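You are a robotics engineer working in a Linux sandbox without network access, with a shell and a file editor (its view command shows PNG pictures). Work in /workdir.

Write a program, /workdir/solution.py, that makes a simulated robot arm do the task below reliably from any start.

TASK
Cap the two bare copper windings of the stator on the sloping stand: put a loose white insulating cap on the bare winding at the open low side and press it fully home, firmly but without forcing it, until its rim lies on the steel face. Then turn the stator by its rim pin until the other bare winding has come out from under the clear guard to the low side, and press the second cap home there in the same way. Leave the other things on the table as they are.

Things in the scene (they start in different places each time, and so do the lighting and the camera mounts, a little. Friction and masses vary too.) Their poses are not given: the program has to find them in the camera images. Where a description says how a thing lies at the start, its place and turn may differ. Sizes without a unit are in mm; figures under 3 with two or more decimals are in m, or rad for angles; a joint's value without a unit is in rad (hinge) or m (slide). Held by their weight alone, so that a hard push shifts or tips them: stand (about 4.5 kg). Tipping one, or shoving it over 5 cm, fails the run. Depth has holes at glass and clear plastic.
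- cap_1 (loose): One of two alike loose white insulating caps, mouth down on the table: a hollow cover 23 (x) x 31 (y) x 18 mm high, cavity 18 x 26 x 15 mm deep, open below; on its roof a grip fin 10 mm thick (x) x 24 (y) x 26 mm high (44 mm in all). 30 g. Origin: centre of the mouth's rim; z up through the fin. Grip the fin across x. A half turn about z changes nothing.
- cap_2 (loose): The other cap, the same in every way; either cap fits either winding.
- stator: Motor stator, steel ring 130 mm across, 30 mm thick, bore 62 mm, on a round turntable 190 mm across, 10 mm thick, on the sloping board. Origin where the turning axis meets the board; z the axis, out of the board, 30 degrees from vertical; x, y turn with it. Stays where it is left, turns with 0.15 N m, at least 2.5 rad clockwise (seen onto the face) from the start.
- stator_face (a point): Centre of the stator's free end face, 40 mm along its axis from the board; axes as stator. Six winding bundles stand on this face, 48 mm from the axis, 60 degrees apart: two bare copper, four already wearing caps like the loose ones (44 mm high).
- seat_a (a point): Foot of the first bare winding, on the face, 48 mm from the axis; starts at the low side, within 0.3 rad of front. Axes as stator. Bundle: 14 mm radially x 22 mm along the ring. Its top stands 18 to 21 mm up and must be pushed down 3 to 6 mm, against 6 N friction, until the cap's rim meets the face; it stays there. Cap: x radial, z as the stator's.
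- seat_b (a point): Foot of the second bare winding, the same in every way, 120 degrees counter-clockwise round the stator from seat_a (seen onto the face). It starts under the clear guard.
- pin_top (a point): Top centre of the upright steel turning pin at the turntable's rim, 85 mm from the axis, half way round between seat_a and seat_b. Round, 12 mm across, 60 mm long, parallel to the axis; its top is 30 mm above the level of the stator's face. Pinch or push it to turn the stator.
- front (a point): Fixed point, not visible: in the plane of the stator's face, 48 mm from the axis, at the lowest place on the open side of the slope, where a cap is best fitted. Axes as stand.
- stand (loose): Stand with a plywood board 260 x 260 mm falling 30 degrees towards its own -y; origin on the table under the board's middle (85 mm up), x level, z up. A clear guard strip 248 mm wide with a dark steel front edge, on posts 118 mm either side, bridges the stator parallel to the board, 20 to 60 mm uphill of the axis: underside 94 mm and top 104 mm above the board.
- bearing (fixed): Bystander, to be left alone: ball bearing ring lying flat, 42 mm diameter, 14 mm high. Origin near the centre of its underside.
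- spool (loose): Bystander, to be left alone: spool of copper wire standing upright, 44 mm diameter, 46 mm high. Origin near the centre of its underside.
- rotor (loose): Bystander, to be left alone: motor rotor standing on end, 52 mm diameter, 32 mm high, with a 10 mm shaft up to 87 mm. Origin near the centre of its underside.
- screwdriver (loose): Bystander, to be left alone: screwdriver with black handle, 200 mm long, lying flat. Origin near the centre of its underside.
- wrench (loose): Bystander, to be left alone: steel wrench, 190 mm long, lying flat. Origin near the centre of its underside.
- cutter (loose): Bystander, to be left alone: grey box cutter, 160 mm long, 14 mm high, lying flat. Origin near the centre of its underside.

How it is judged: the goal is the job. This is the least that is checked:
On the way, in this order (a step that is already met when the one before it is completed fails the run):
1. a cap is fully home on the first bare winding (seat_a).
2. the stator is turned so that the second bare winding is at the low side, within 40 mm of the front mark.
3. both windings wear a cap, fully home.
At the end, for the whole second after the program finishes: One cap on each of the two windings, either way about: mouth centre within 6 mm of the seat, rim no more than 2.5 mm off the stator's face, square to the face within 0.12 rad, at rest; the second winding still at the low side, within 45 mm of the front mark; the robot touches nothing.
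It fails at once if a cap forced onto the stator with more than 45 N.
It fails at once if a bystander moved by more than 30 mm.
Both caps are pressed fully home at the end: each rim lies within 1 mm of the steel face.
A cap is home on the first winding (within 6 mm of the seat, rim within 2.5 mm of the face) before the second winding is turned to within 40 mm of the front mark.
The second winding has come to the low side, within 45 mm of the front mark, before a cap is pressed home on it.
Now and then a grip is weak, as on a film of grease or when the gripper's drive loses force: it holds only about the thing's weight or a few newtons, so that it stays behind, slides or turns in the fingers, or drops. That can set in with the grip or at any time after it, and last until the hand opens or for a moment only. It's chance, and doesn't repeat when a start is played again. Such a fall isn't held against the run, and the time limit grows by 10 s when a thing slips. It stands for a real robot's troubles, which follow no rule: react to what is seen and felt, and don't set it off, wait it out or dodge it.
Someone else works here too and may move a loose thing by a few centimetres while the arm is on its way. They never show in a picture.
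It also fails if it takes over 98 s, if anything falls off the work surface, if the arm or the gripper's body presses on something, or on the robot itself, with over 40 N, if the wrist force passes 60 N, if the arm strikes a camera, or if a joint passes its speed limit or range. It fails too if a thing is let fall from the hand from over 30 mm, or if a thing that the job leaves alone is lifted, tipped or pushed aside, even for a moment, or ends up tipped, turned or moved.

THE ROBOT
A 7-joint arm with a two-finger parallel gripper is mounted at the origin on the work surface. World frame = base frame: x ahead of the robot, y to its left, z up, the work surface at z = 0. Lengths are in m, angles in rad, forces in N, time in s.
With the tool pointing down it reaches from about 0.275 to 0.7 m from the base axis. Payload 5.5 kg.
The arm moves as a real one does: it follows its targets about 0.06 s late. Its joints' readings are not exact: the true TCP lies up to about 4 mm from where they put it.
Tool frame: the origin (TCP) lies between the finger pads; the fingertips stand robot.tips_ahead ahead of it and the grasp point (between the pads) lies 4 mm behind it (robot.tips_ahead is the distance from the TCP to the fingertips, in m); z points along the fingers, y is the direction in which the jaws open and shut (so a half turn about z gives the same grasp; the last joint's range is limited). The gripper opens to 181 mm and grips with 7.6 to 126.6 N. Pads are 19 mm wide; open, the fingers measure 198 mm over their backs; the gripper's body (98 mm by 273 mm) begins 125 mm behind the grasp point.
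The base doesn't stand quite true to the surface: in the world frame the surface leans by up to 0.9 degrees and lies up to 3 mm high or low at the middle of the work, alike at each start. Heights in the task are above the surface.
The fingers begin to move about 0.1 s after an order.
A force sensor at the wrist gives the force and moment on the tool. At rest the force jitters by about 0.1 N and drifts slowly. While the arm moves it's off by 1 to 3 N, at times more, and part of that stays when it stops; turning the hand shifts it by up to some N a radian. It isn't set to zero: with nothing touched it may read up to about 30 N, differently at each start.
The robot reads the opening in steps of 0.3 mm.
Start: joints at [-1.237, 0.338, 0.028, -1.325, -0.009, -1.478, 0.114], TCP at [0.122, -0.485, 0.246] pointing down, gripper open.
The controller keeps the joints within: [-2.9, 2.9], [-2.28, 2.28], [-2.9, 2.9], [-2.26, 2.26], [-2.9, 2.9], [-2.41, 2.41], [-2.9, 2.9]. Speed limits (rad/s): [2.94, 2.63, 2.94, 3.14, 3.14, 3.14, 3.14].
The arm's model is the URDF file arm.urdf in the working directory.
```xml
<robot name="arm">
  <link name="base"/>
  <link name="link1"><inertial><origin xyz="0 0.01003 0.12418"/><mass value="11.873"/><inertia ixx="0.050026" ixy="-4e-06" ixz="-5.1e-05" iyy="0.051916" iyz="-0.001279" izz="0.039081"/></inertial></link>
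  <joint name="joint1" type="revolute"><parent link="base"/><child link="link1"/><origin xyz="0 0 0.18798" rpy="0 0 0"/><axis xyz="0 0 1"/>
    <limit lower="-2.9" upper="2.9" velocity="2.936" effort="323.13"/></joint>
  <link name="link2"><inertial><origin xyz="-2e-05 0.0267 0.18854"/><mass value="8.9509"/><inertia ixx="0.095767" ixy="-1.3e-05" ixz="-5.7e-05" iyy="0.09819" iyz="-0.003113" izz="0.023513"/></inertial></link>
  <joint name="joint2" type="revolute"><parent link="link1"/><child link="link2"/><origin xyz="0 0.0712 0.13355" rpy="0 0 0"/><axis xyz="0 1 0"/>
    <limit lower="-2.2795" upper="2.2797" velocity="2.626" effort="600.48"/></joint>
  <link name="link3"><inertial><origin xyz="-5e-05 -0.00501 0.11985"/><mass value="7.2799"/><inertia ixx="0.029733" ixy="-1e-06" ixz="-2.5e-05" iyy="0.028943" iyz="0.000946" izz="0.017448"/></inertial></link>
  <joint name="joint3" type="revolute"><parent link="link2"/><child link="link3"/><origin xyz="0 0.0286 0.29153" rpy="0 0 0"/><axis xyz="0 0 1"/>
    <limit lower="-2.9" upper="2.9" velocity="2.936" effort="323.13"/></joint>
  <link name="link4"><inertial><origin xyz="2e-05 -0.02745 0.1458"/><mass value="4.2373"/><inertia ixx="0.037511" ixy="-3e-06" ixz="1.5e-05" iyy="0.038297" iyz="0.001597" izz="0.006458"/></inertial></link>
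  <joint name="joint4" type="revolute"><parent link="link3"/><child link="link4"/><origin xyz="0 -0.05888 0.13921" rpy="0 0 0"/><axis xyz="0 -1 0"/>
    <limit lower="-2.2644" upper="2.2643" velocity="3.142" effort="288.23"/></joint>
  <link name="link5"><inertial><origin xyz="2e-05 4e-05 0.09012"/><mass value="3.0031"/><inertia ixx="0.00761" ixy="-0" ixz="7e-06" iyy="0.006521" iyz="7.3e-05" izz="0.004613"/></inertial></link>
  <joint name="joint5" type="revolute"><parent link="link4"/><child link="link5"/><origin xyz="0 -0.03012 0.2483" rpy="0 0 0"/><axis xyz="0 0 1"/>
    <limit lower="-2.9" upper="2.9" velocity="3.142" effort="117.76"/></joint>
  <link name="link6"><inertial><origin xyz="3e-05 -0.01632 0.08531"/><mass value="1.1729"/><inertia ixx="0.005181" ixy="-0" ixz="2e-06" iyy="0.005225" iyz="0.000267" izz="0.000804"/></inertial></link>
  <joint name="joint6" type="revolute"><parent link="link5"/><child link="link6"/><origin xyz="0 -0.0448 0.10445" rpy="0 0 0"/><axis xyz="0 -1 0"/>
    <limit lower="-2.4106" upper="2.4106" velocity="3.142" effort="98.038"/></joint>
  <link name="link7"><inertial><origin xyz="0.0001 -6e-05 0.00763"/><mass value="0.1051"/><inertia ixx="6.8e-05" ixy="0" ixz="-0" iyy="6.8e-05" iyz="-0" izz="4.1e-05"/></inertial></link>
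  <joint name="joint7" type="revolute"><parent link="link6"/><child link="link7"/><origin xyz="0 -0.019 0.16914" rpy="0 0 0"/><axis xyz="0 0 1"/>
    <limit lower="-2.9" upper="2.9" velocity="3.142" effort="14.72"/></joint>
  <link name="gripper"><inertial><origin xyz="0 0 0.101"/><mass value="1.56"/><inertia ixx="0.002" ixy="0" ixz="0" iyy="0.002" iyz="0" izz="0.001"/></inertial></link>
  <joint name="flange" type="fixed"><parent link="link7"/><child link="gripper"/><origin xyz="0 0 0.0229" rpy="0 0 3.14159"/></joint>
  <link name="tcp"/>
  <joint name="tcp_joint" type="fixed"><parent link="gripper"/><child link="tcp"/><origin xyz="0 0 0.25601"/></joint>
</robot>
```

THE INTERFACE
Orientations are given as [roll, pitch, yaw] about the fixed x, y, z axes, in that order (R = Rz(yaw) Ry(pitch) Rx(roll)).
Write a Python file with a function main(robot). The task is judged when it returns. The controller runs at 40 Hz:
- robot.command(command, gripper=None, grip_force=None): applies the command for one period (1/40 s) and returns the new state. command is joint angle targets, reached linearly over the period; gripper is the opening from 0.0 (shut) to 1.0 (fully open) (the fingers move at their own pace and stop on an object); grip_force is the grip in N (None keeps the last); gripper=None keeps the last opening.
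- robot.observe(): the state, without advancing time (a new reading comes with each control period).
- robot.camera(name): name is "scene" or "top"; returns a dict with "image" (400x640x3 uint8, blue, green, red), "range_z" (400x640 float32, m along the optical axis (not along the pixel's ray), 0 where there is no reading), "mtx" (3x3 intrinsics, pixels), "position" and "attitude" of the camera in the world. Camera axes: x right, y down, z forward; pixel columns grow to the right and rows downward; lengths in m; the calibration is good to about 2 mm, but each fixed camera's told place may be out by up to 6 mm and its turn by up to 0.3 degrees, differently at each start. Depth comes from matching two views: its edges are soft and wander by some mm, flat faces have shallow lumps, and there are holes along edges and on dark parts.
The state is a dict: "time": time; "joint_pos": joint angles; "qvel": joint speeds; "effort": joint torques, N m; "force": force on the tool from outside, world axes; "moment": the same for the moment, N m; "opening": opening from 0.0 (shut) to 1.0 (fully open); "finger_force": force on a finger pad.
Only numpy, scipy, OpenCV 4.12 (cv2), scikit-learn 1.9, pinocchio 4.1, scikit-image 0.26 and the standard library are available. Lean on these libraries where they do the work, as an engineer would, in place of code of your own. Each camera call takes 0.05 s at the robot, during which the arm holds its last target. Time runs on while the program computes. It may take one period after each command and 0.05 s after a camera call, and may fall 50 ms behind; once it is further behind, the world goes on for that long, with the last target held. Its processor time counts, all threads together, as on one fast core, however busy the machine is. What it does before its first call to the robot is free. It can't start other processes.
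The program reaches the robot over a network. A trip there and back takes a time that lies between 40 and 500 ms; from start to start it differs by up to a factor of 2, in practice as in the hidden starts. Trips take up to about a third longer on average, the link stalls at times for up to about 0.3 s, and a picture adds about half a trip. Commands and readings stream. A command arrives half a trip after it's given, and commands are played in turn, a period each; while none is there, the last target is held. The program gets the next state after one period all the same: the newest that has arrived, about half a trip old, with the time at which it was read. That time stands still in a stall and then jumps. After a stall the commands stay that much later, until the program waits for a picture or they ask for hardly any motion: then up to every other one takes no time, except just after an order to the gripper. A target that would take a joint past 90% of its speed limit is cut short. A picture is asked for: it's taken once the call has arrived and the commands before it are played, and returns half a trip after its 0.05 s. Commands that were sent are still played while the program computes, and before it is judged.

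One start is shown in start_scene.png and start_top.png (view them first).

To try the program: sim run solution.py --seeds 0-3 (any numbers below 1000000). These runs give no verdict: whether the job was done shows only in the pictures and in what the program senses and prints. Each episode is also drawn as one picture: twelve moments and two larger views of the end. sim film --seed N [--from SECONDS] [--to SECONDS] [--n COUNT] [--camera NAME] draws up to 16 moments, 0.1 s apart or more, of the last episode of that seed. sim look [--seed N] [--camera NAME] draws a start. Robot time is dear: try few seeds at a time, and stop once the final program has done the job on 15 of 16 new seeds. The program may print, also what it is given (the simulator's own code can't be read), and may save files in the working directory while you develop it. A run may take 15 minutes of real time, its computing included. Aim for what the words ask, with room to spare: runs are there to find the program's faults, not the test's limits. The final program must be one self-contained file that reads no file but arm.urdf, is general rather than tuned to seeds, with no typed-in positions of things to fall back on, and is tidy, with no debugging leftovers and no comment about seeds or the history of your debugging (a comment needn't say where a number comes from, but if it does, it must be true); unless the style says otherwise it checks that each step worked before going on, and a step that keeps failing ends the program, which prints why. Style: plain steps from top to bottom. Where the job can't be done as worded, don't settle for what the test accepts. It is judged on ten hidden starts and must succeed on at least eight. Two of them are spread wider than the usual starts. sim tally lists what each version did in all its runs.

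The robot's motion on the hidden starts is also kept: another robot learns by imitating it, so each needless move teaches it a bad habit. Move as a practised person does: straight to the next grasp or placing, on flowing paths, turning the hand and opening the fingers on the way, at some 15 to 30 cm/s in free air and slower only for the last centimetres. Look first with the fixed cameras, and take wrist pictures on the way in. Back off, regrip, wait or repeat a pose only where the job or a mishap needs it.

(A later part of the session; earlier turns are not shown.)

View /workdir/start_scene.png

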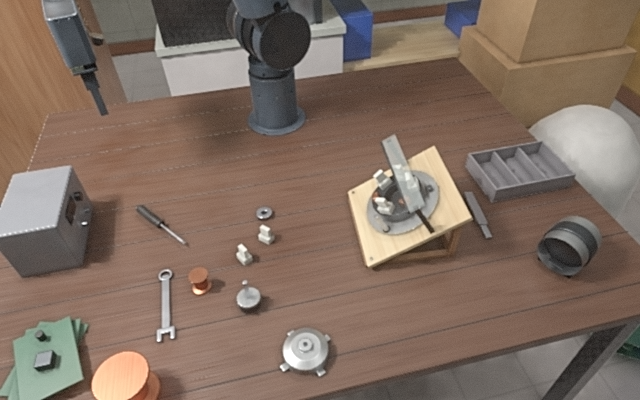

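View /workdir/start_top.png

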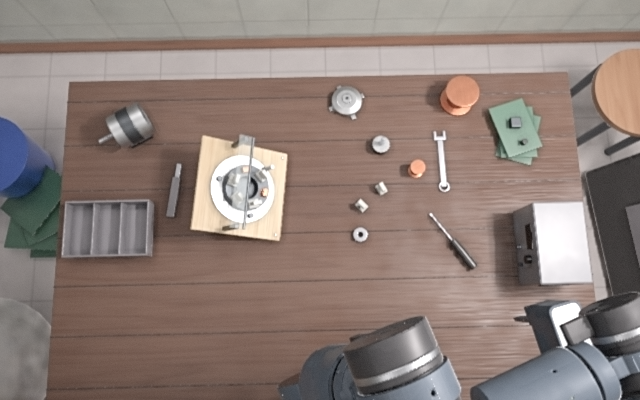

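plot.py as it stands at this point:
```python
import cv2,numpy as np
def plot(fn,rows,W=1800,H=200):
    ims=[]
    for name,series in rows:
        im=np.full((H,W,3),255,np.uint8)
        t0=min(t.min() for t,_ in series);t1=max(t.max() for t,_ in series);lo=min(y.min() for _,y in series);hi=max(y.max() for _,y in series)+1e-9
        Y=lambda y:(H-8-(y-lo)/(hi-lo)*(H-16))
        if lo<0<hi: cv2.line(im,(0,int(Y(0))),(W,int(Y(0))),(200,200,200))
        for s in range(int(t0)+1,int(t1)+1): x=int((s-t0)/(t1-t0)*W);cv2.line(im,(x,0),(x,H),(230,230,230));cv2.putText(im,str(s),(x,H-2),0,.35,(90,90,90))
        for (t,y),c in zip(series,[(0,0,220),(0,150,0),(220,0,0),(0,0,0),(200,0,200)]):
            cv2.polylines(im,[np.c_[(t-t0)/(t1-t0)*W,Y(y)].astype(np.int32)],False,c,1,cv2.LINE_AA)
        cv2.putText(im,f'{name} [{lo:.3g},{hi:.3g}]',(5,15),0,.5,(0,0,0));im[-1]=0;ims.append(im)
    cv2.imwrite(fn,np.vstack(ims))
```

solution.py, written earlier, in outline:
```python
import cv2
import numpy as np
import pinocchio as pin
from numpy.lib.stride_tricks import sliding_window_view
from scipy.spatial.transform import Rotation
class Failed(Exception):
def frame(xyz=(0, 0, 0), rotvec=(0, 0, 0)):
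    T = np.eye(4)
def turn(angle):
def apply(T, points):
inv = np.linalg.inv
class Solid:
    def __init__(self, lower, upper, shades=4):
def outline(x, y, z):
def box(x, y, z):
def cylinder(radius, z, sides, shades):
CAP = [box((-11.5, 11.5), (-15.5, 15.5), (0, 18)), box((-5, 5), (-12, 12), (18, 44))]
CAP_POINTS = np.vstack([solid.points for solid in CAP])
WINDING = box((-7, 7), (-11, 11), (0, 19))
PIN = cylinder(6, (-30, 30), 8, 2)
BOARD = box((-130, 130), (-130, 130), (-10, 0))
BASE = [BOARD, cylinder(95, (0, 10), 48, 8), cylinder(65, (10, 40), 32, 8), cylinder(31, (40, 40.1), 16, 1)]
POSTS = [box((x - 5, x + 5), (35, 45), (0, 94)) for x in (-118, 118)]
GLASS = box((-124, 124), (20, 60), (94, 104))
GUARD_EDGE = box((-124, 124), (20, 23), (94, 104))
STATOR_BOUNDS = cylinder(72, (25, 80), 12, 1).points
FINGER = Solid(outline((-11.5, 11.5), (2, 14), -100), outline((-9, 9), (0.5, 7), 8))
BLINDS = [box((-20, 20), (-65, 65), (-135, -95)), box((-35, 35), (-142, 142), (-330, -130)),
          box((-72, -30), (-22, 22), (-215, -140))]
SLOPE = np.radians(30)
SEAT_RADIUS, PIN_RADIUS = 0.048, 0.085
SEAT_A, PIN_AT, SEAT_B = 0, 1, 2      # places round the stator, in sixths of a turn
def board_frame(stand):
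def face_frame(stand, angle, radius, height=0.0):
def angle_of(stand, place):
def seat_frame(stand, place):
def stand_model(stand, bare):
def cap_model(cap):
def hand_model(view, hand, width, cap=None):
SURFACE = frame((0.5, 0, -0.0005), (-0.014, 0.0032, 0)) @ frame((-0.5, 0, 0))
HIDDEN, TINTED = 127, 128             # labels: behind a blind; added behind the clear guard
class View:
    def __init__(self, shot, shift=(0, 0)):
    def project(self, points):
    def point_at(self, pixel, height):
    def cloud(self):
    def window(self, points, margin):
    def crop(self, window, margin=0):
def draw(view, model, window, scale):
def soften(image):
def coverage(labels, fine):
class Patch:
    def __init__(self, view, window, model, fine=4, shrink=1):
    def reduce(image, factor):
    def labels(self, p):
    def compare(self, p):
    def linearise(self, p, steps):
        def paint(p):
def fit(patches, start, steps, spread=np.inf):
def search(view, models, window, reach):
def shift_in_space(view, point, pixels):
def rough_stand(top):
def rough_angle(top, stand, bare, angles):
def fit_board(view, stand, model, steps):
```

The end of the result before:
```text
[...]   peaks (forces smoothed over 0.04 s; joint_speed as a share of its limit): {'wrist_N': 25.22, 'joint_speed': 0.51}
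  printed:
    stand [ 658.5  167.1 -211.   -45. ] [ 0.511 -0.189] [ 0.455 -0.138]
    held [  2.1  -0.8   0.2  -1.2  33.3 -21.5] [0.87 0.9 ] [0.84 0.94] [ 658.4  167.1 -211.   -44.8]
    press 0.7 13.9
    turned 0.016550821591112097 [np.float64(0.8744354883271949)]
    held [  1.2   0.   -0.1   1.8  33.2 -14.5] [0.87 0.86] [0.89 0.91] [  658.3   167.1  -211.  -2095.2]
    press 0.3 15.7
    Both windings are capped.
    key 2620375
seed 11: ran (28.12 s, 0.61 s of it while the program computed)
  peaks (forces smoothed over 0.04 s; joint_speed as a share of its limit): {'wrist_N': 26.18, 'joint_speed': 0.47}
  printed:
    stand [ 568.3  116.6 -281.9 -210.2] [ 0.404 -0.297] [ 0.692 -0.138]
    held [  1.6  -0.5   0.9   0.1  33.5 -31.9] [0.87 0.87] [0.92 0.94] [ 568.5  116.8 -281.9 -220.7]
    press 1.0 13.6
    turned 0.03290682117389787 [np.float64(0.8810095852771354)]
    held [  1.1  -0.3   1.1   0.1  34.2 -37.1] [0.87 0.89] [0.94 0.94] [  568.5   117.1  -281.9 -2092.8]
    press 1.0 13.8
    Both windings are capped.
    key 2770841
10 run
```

```bash
cd /workdir; cat > t6.py <<'E'
import os,sys; os.environ['OPENBLAS_NUM_THREADS']='1'
from solution import *
from plot import plot
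import pickle
np.set_printoptions(precision=2,suppress=True,linewidth=200)
rows=[]
for k in sys.argv[1:]:
    LOG,PICS,EV=pickle.load(open(f'data/r_{k}.pkl','rb'))
    t=np.array([s['time'] for q,g,s in LOG]);F=np.array([s['force'] for q,g,s in LOG]);F-=F[0]
    X=np.array([forward(s['joint_pos'])[:3,3] for q,g,s in LOG])
    rows+=[(k+' w,ff,z',[(t,np.array([min(s['opening']*181,45) for q,g,s in LOG])),(t,np.array([s['finger_force'] for q,g,s in LOG])),(t,X[:,2]*200)]),('F',[(t,F[:,i]) for i in range(3)])]
    print(k,LOG[-1][0],np.array([q for q,g,s in LOG]).min(0),np.array([q for q,g,s in LOG]).max(0))
    for e in EV:
        if e['name']=='pick_up': print(e['offset']*1000,e.get('offset1',np.zeros(3))*1000,e['args'][1][:2,3]*1000,e['ret'][1][:2,3]*1000 if 'ret' in e else None, e.get('ret',[0])[0])
plot('a.png',rows)
E
python t6.py 2924562 2612660 2505119 2657036; sim film --seed 3 --from 18 --to 23.6 --n 12 --camera scene
```

View /workdir/a.png

```text
2924562 [-0.2   0.18  0.03 -1.91  0.12 -0.97  0.62] [-1.24  0.18  0.03 -2.01 -0.04 -1.72 -0.09] [-0.15  0.97  0.03 -0.6   0.48 -0.71  2.13]
[0. 0. 0.] [-1.8 -2.7  0. ] [ 461.28 -214.73] [ 461.77 -214.19] [0.   0.03 0.  ]
[-0.48 -3.14  1.09] [-1.07 -3.73  1.09] [ 436.98 -101.28] [423.63 -79.62] [0.   0.03 0.  ]
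2612660 [-0.12  0.4   0.03 -1.48  0.52 -1.29 -0.16] [-1.24  0.25  0.03 -1.81 -0.04 -1.61 -0.39] [-0.    0.99  0.03 -0.6   0.59 -0.93  2.36]
[0. 0. 0.] [-2.13 -3.4   0.  ] [ 447.9  -216.55] [ 452.1  -216.33] [0.   0.03 0.  ]
[-2.27 -3.42  0.55] [-5.   -2.46  0.55] [ 690.3  -133.02] [ 691.09 -134.56] [0.   0.03 0.  ]
2505119 [-0.06  0.3   0.03 -1.61  0.53 -1.23 -0.03] [-1.24  0.18  0.03 -1.92 -0.04 -1.48 -0.88] [ 0.1   0.68  0.03 -1.26  0.62 -0.87  2.49]
[0. 0. 0.] [-2.5   1.76  0.  ] [ 396.61 -230.43] [ 392.05 -231.8 ] [0.   0.03 0.  ]
[-3.34 -0.24  1.58] [-5.92  0.05  1.58] [ 571.19 -124.83] [ 565.48 -123.69] [0.   0.03 0.  ]
2657036 [-0.18  0.46  0.03 -1.57 -0.03 -1.12  2.87] [-1.24  0.24  0.03 -1.62 -0.03 -1.48  0.11] [-0.18  0.51  0.03 -1.33 -0.01 -1.12  2.87]
[0. 0. 0.] [0. 0. 0.] [ 523.21 -155.37] None 0
picture: /workdir/pics/part_0_3.png
```

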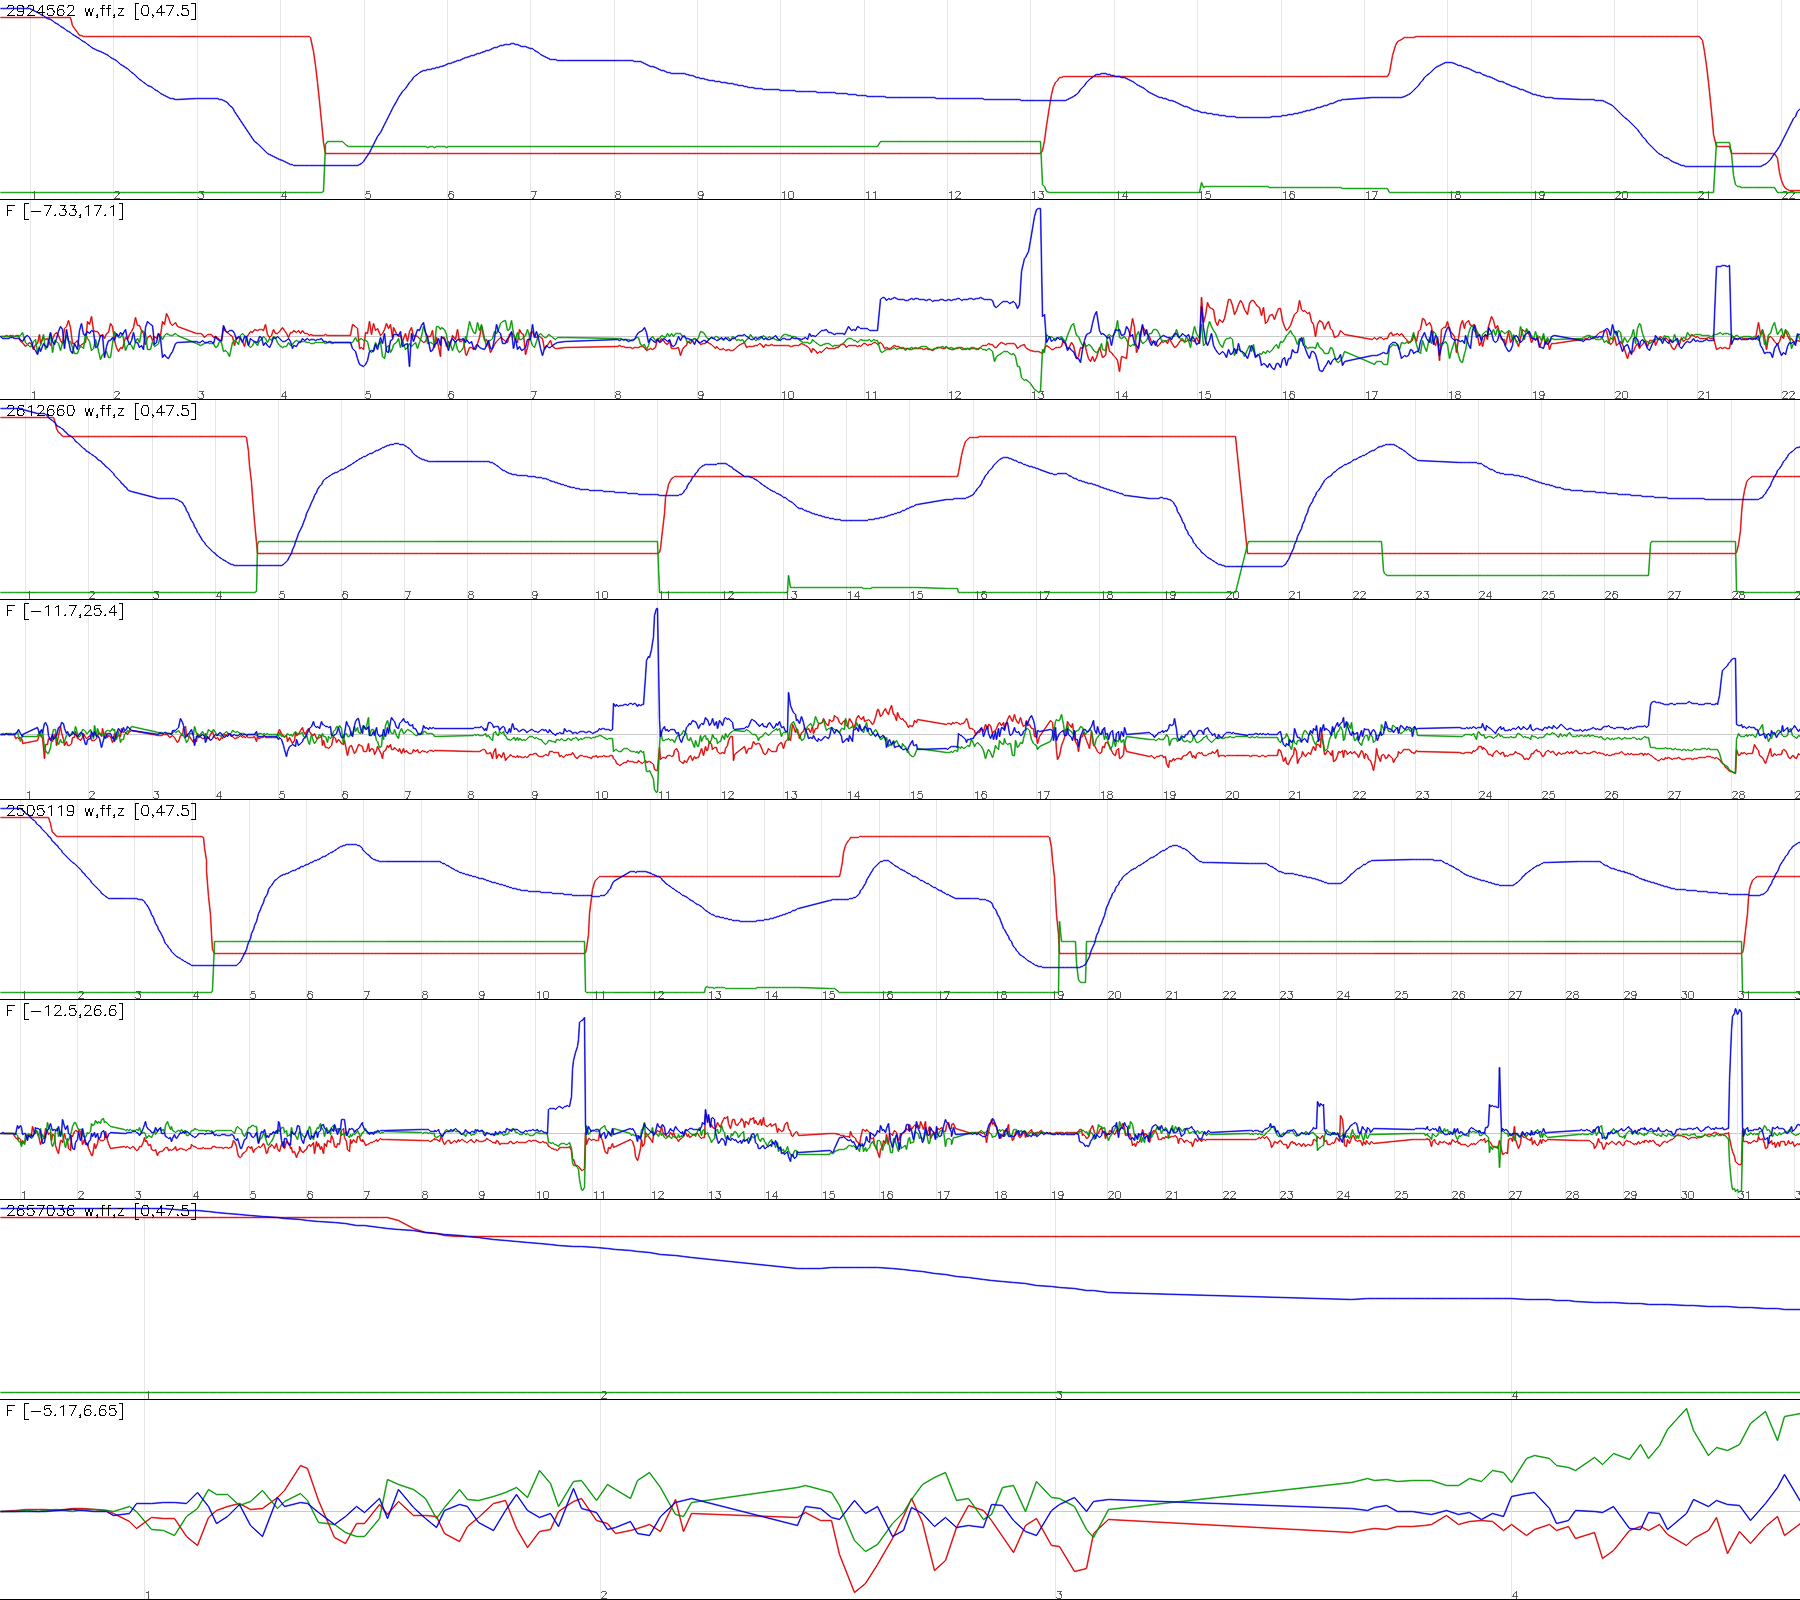

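```bash
cd /workdir; cat > t7.py <<'E'
import os,sys,glob; os.environ['OPENBLAS_NUM_THREADS']='1'
from solution import *
import pickle
np.set_printoptions(precision=1,suppress=True,linewidth=200)
ims=[]
def overlay(v,model,win,k=5):
    im=cv2.resize(np.clip(v.crop(win),0,255).astype('uint8'),None,fx=k,fy=k,interpolation=cv2.INTER_CUBIC)
    L=draw(v,model,win,k);e=(cv2.morphologyEx(L,cv2.MORPH_GRADIENT,np.ones((2,2)))>0); im[e]=im[e]*.4+np.array([0,150,0]);return im
if __name__=='__main__':
  for f in sorted(glob.glob('data/r_*.pkl'),key=os.path.getmtime)[-int(sys.argv[1]):]:
    LOG,PICS,EV=pickle.load(open(f,'rb'))
    for e in EV:
        if e['name']!='pick_up' or e['p0']>=len(PICS): continue
        n,c,st,i=PICS[e['p0']];v=View(c,e['shifts'][n]);hand=frame(e['offset'])@forward(st['joint_pos']);w=st['opening']*.181
        off=find_fingers(v,hand,w)
        if off is not None: hand=frame((*off,0))@hand
        cap=e['args'][1];H=hand_model(v,hand,w)
        a,sa=find_cap(v,cap[:2,3],4,others=H);b,sb=find_cap(v,cap[:2,3],24,others=H)
        yaw=lambda T:(np.arctan2(T[1,0],T[0,0])-np.arctan2(cap[1,0],cap[0,0])+np.pi/2)%np.pi-np.pi/2
        print(f[7:-4],len(ims),None if off is None else (off+e['offset'][:2])*1000,(a-cap)[:2,3]*1000,'%.2f %.2f'%(yaw(a),sa),(b-cap)[:2,3]*1000,'%.2f %.2f'%(yaw(b),sb))
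        u=v.project(cap[:3,3]).astype(int)
        ims.append(overlay(v,cap_model(b)+H,(u[0]-32,u[1]-68,64,90)))
  ims+=[ims[0]*0]*(-len(ims)%6)
  cv2.imwrite('a.png',np.vstack([np.hstack(ims[i:i+6]) for i in range(0,len(ims),6)]))
E
python t7.py 12
```

View /workdir/a.png

```text
2656217 0 [-0.4  4.3] [-0.3 -0.1] 0.03 0.86 [-0.3 -0.1] 0.03 0.86
2656217 1 [1. 3.] [ 0.  -0.1] 0.02 0.86 [ 0.  -0.1] 0.02 0.86
2663209 2 [-3.  -2.3] [ 2. -1.] 0.02 0.87 [ 2. -1.] 0.02 0.87
2663209 3 [-4.7 -2.4] [ 1.7 -1. ] 0.01 0.78 [ 1.7 -1. ] 0.01 0.78
2823884 4 [-7.3  0.6] [ 3.5 -1.6] 0.07 0.64 [-63.2 -10.6] -0.05 0.67
2823884 5 [-11.7  -1.4] [ 0.7 -2.3] 0.13 0.74 [ 0.7 -2.3] 0.13 0.74
2695628 6 [-4.4 -3.4] [-0.7 -5.3] -0.06 0.89 [-0.7 -5.3] -0.06 0.89
2695628 7 [-3.8 -2.6] [-0.3 -2.9] -0.06 0.85 [-0.3 -2.9] -0.06 0.85
2634453 8 [-4.   1.4] [-0.2  0. ] -0.02 0.87 [-0.2  0. ] -0.02 0.87
2634453 9 [-2.5  1. ] [17.1 -8.6] -0.03 0.68 [17.1 -8.6] -0.03 0.91
2657036 10 [ 1.6 -3.3] [ 9.2 13.2] -0.03 0.59 [-38.2  17.6] -1.56 0.80
2924562 11 [-1.8 -2.7] [0.5 0.5] -0.03 0.89 [0.5 0.5] -0.03 0.89
2924562 12 [-1.1 -3.7] [0. 0.] -0.78 0.38 [-13.3  21.7] -0.07 0.90
2505119 13 [-2.5  1.8] [-4.6 -1.4] 0.03 0.94 [-4.6 -1.4] 0.03 0.94
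2505119 14 [-5.9  0. ] [-5.7  1.1] -0.03 0.95 [-5.7  1.1] -0.03 0.95
2612660 15 [-2.1 -3.4] [4.2 0.2] 0.06 0.60 [-93.5  -4.3] 1.26 0.63
2612660 16 [-5.  -2.5] [ 0.8 -1.5] -0.04 0.75 [ 0.8 -1.5] -0.04 0.75
2620375 17 [-4.6  4.2] [ 0.3 -1.8] -0.05 0.84 [ 0.3 -1.8] -0.05 0.84
2620375 18 [-3.9  3.1] [ 2.4 -0.5] -0.03 0.74 [ 2.4 -0.5] -0.03 0.74
2804153 19 [-1.4  1.2] [-18.4 -10.1] -0.02 0.67 [-18.5 -10.2] -0.01 0.90
2804153 20 [-1.8  1.5] [ 0.6 -0.6] 0.00 0.88 [ 0.6 -0.6] 0.00 0.88
2770841 21 [-7.4 -1.8] [1.9 1.8] 0.01 0.69 [1.9 1.8] 0.01 0.69
2770841 22 [-6.8 -2.6] [2.7 1.8] 0.10 0.69 [2.7 1.8] 0.10 0.69
```

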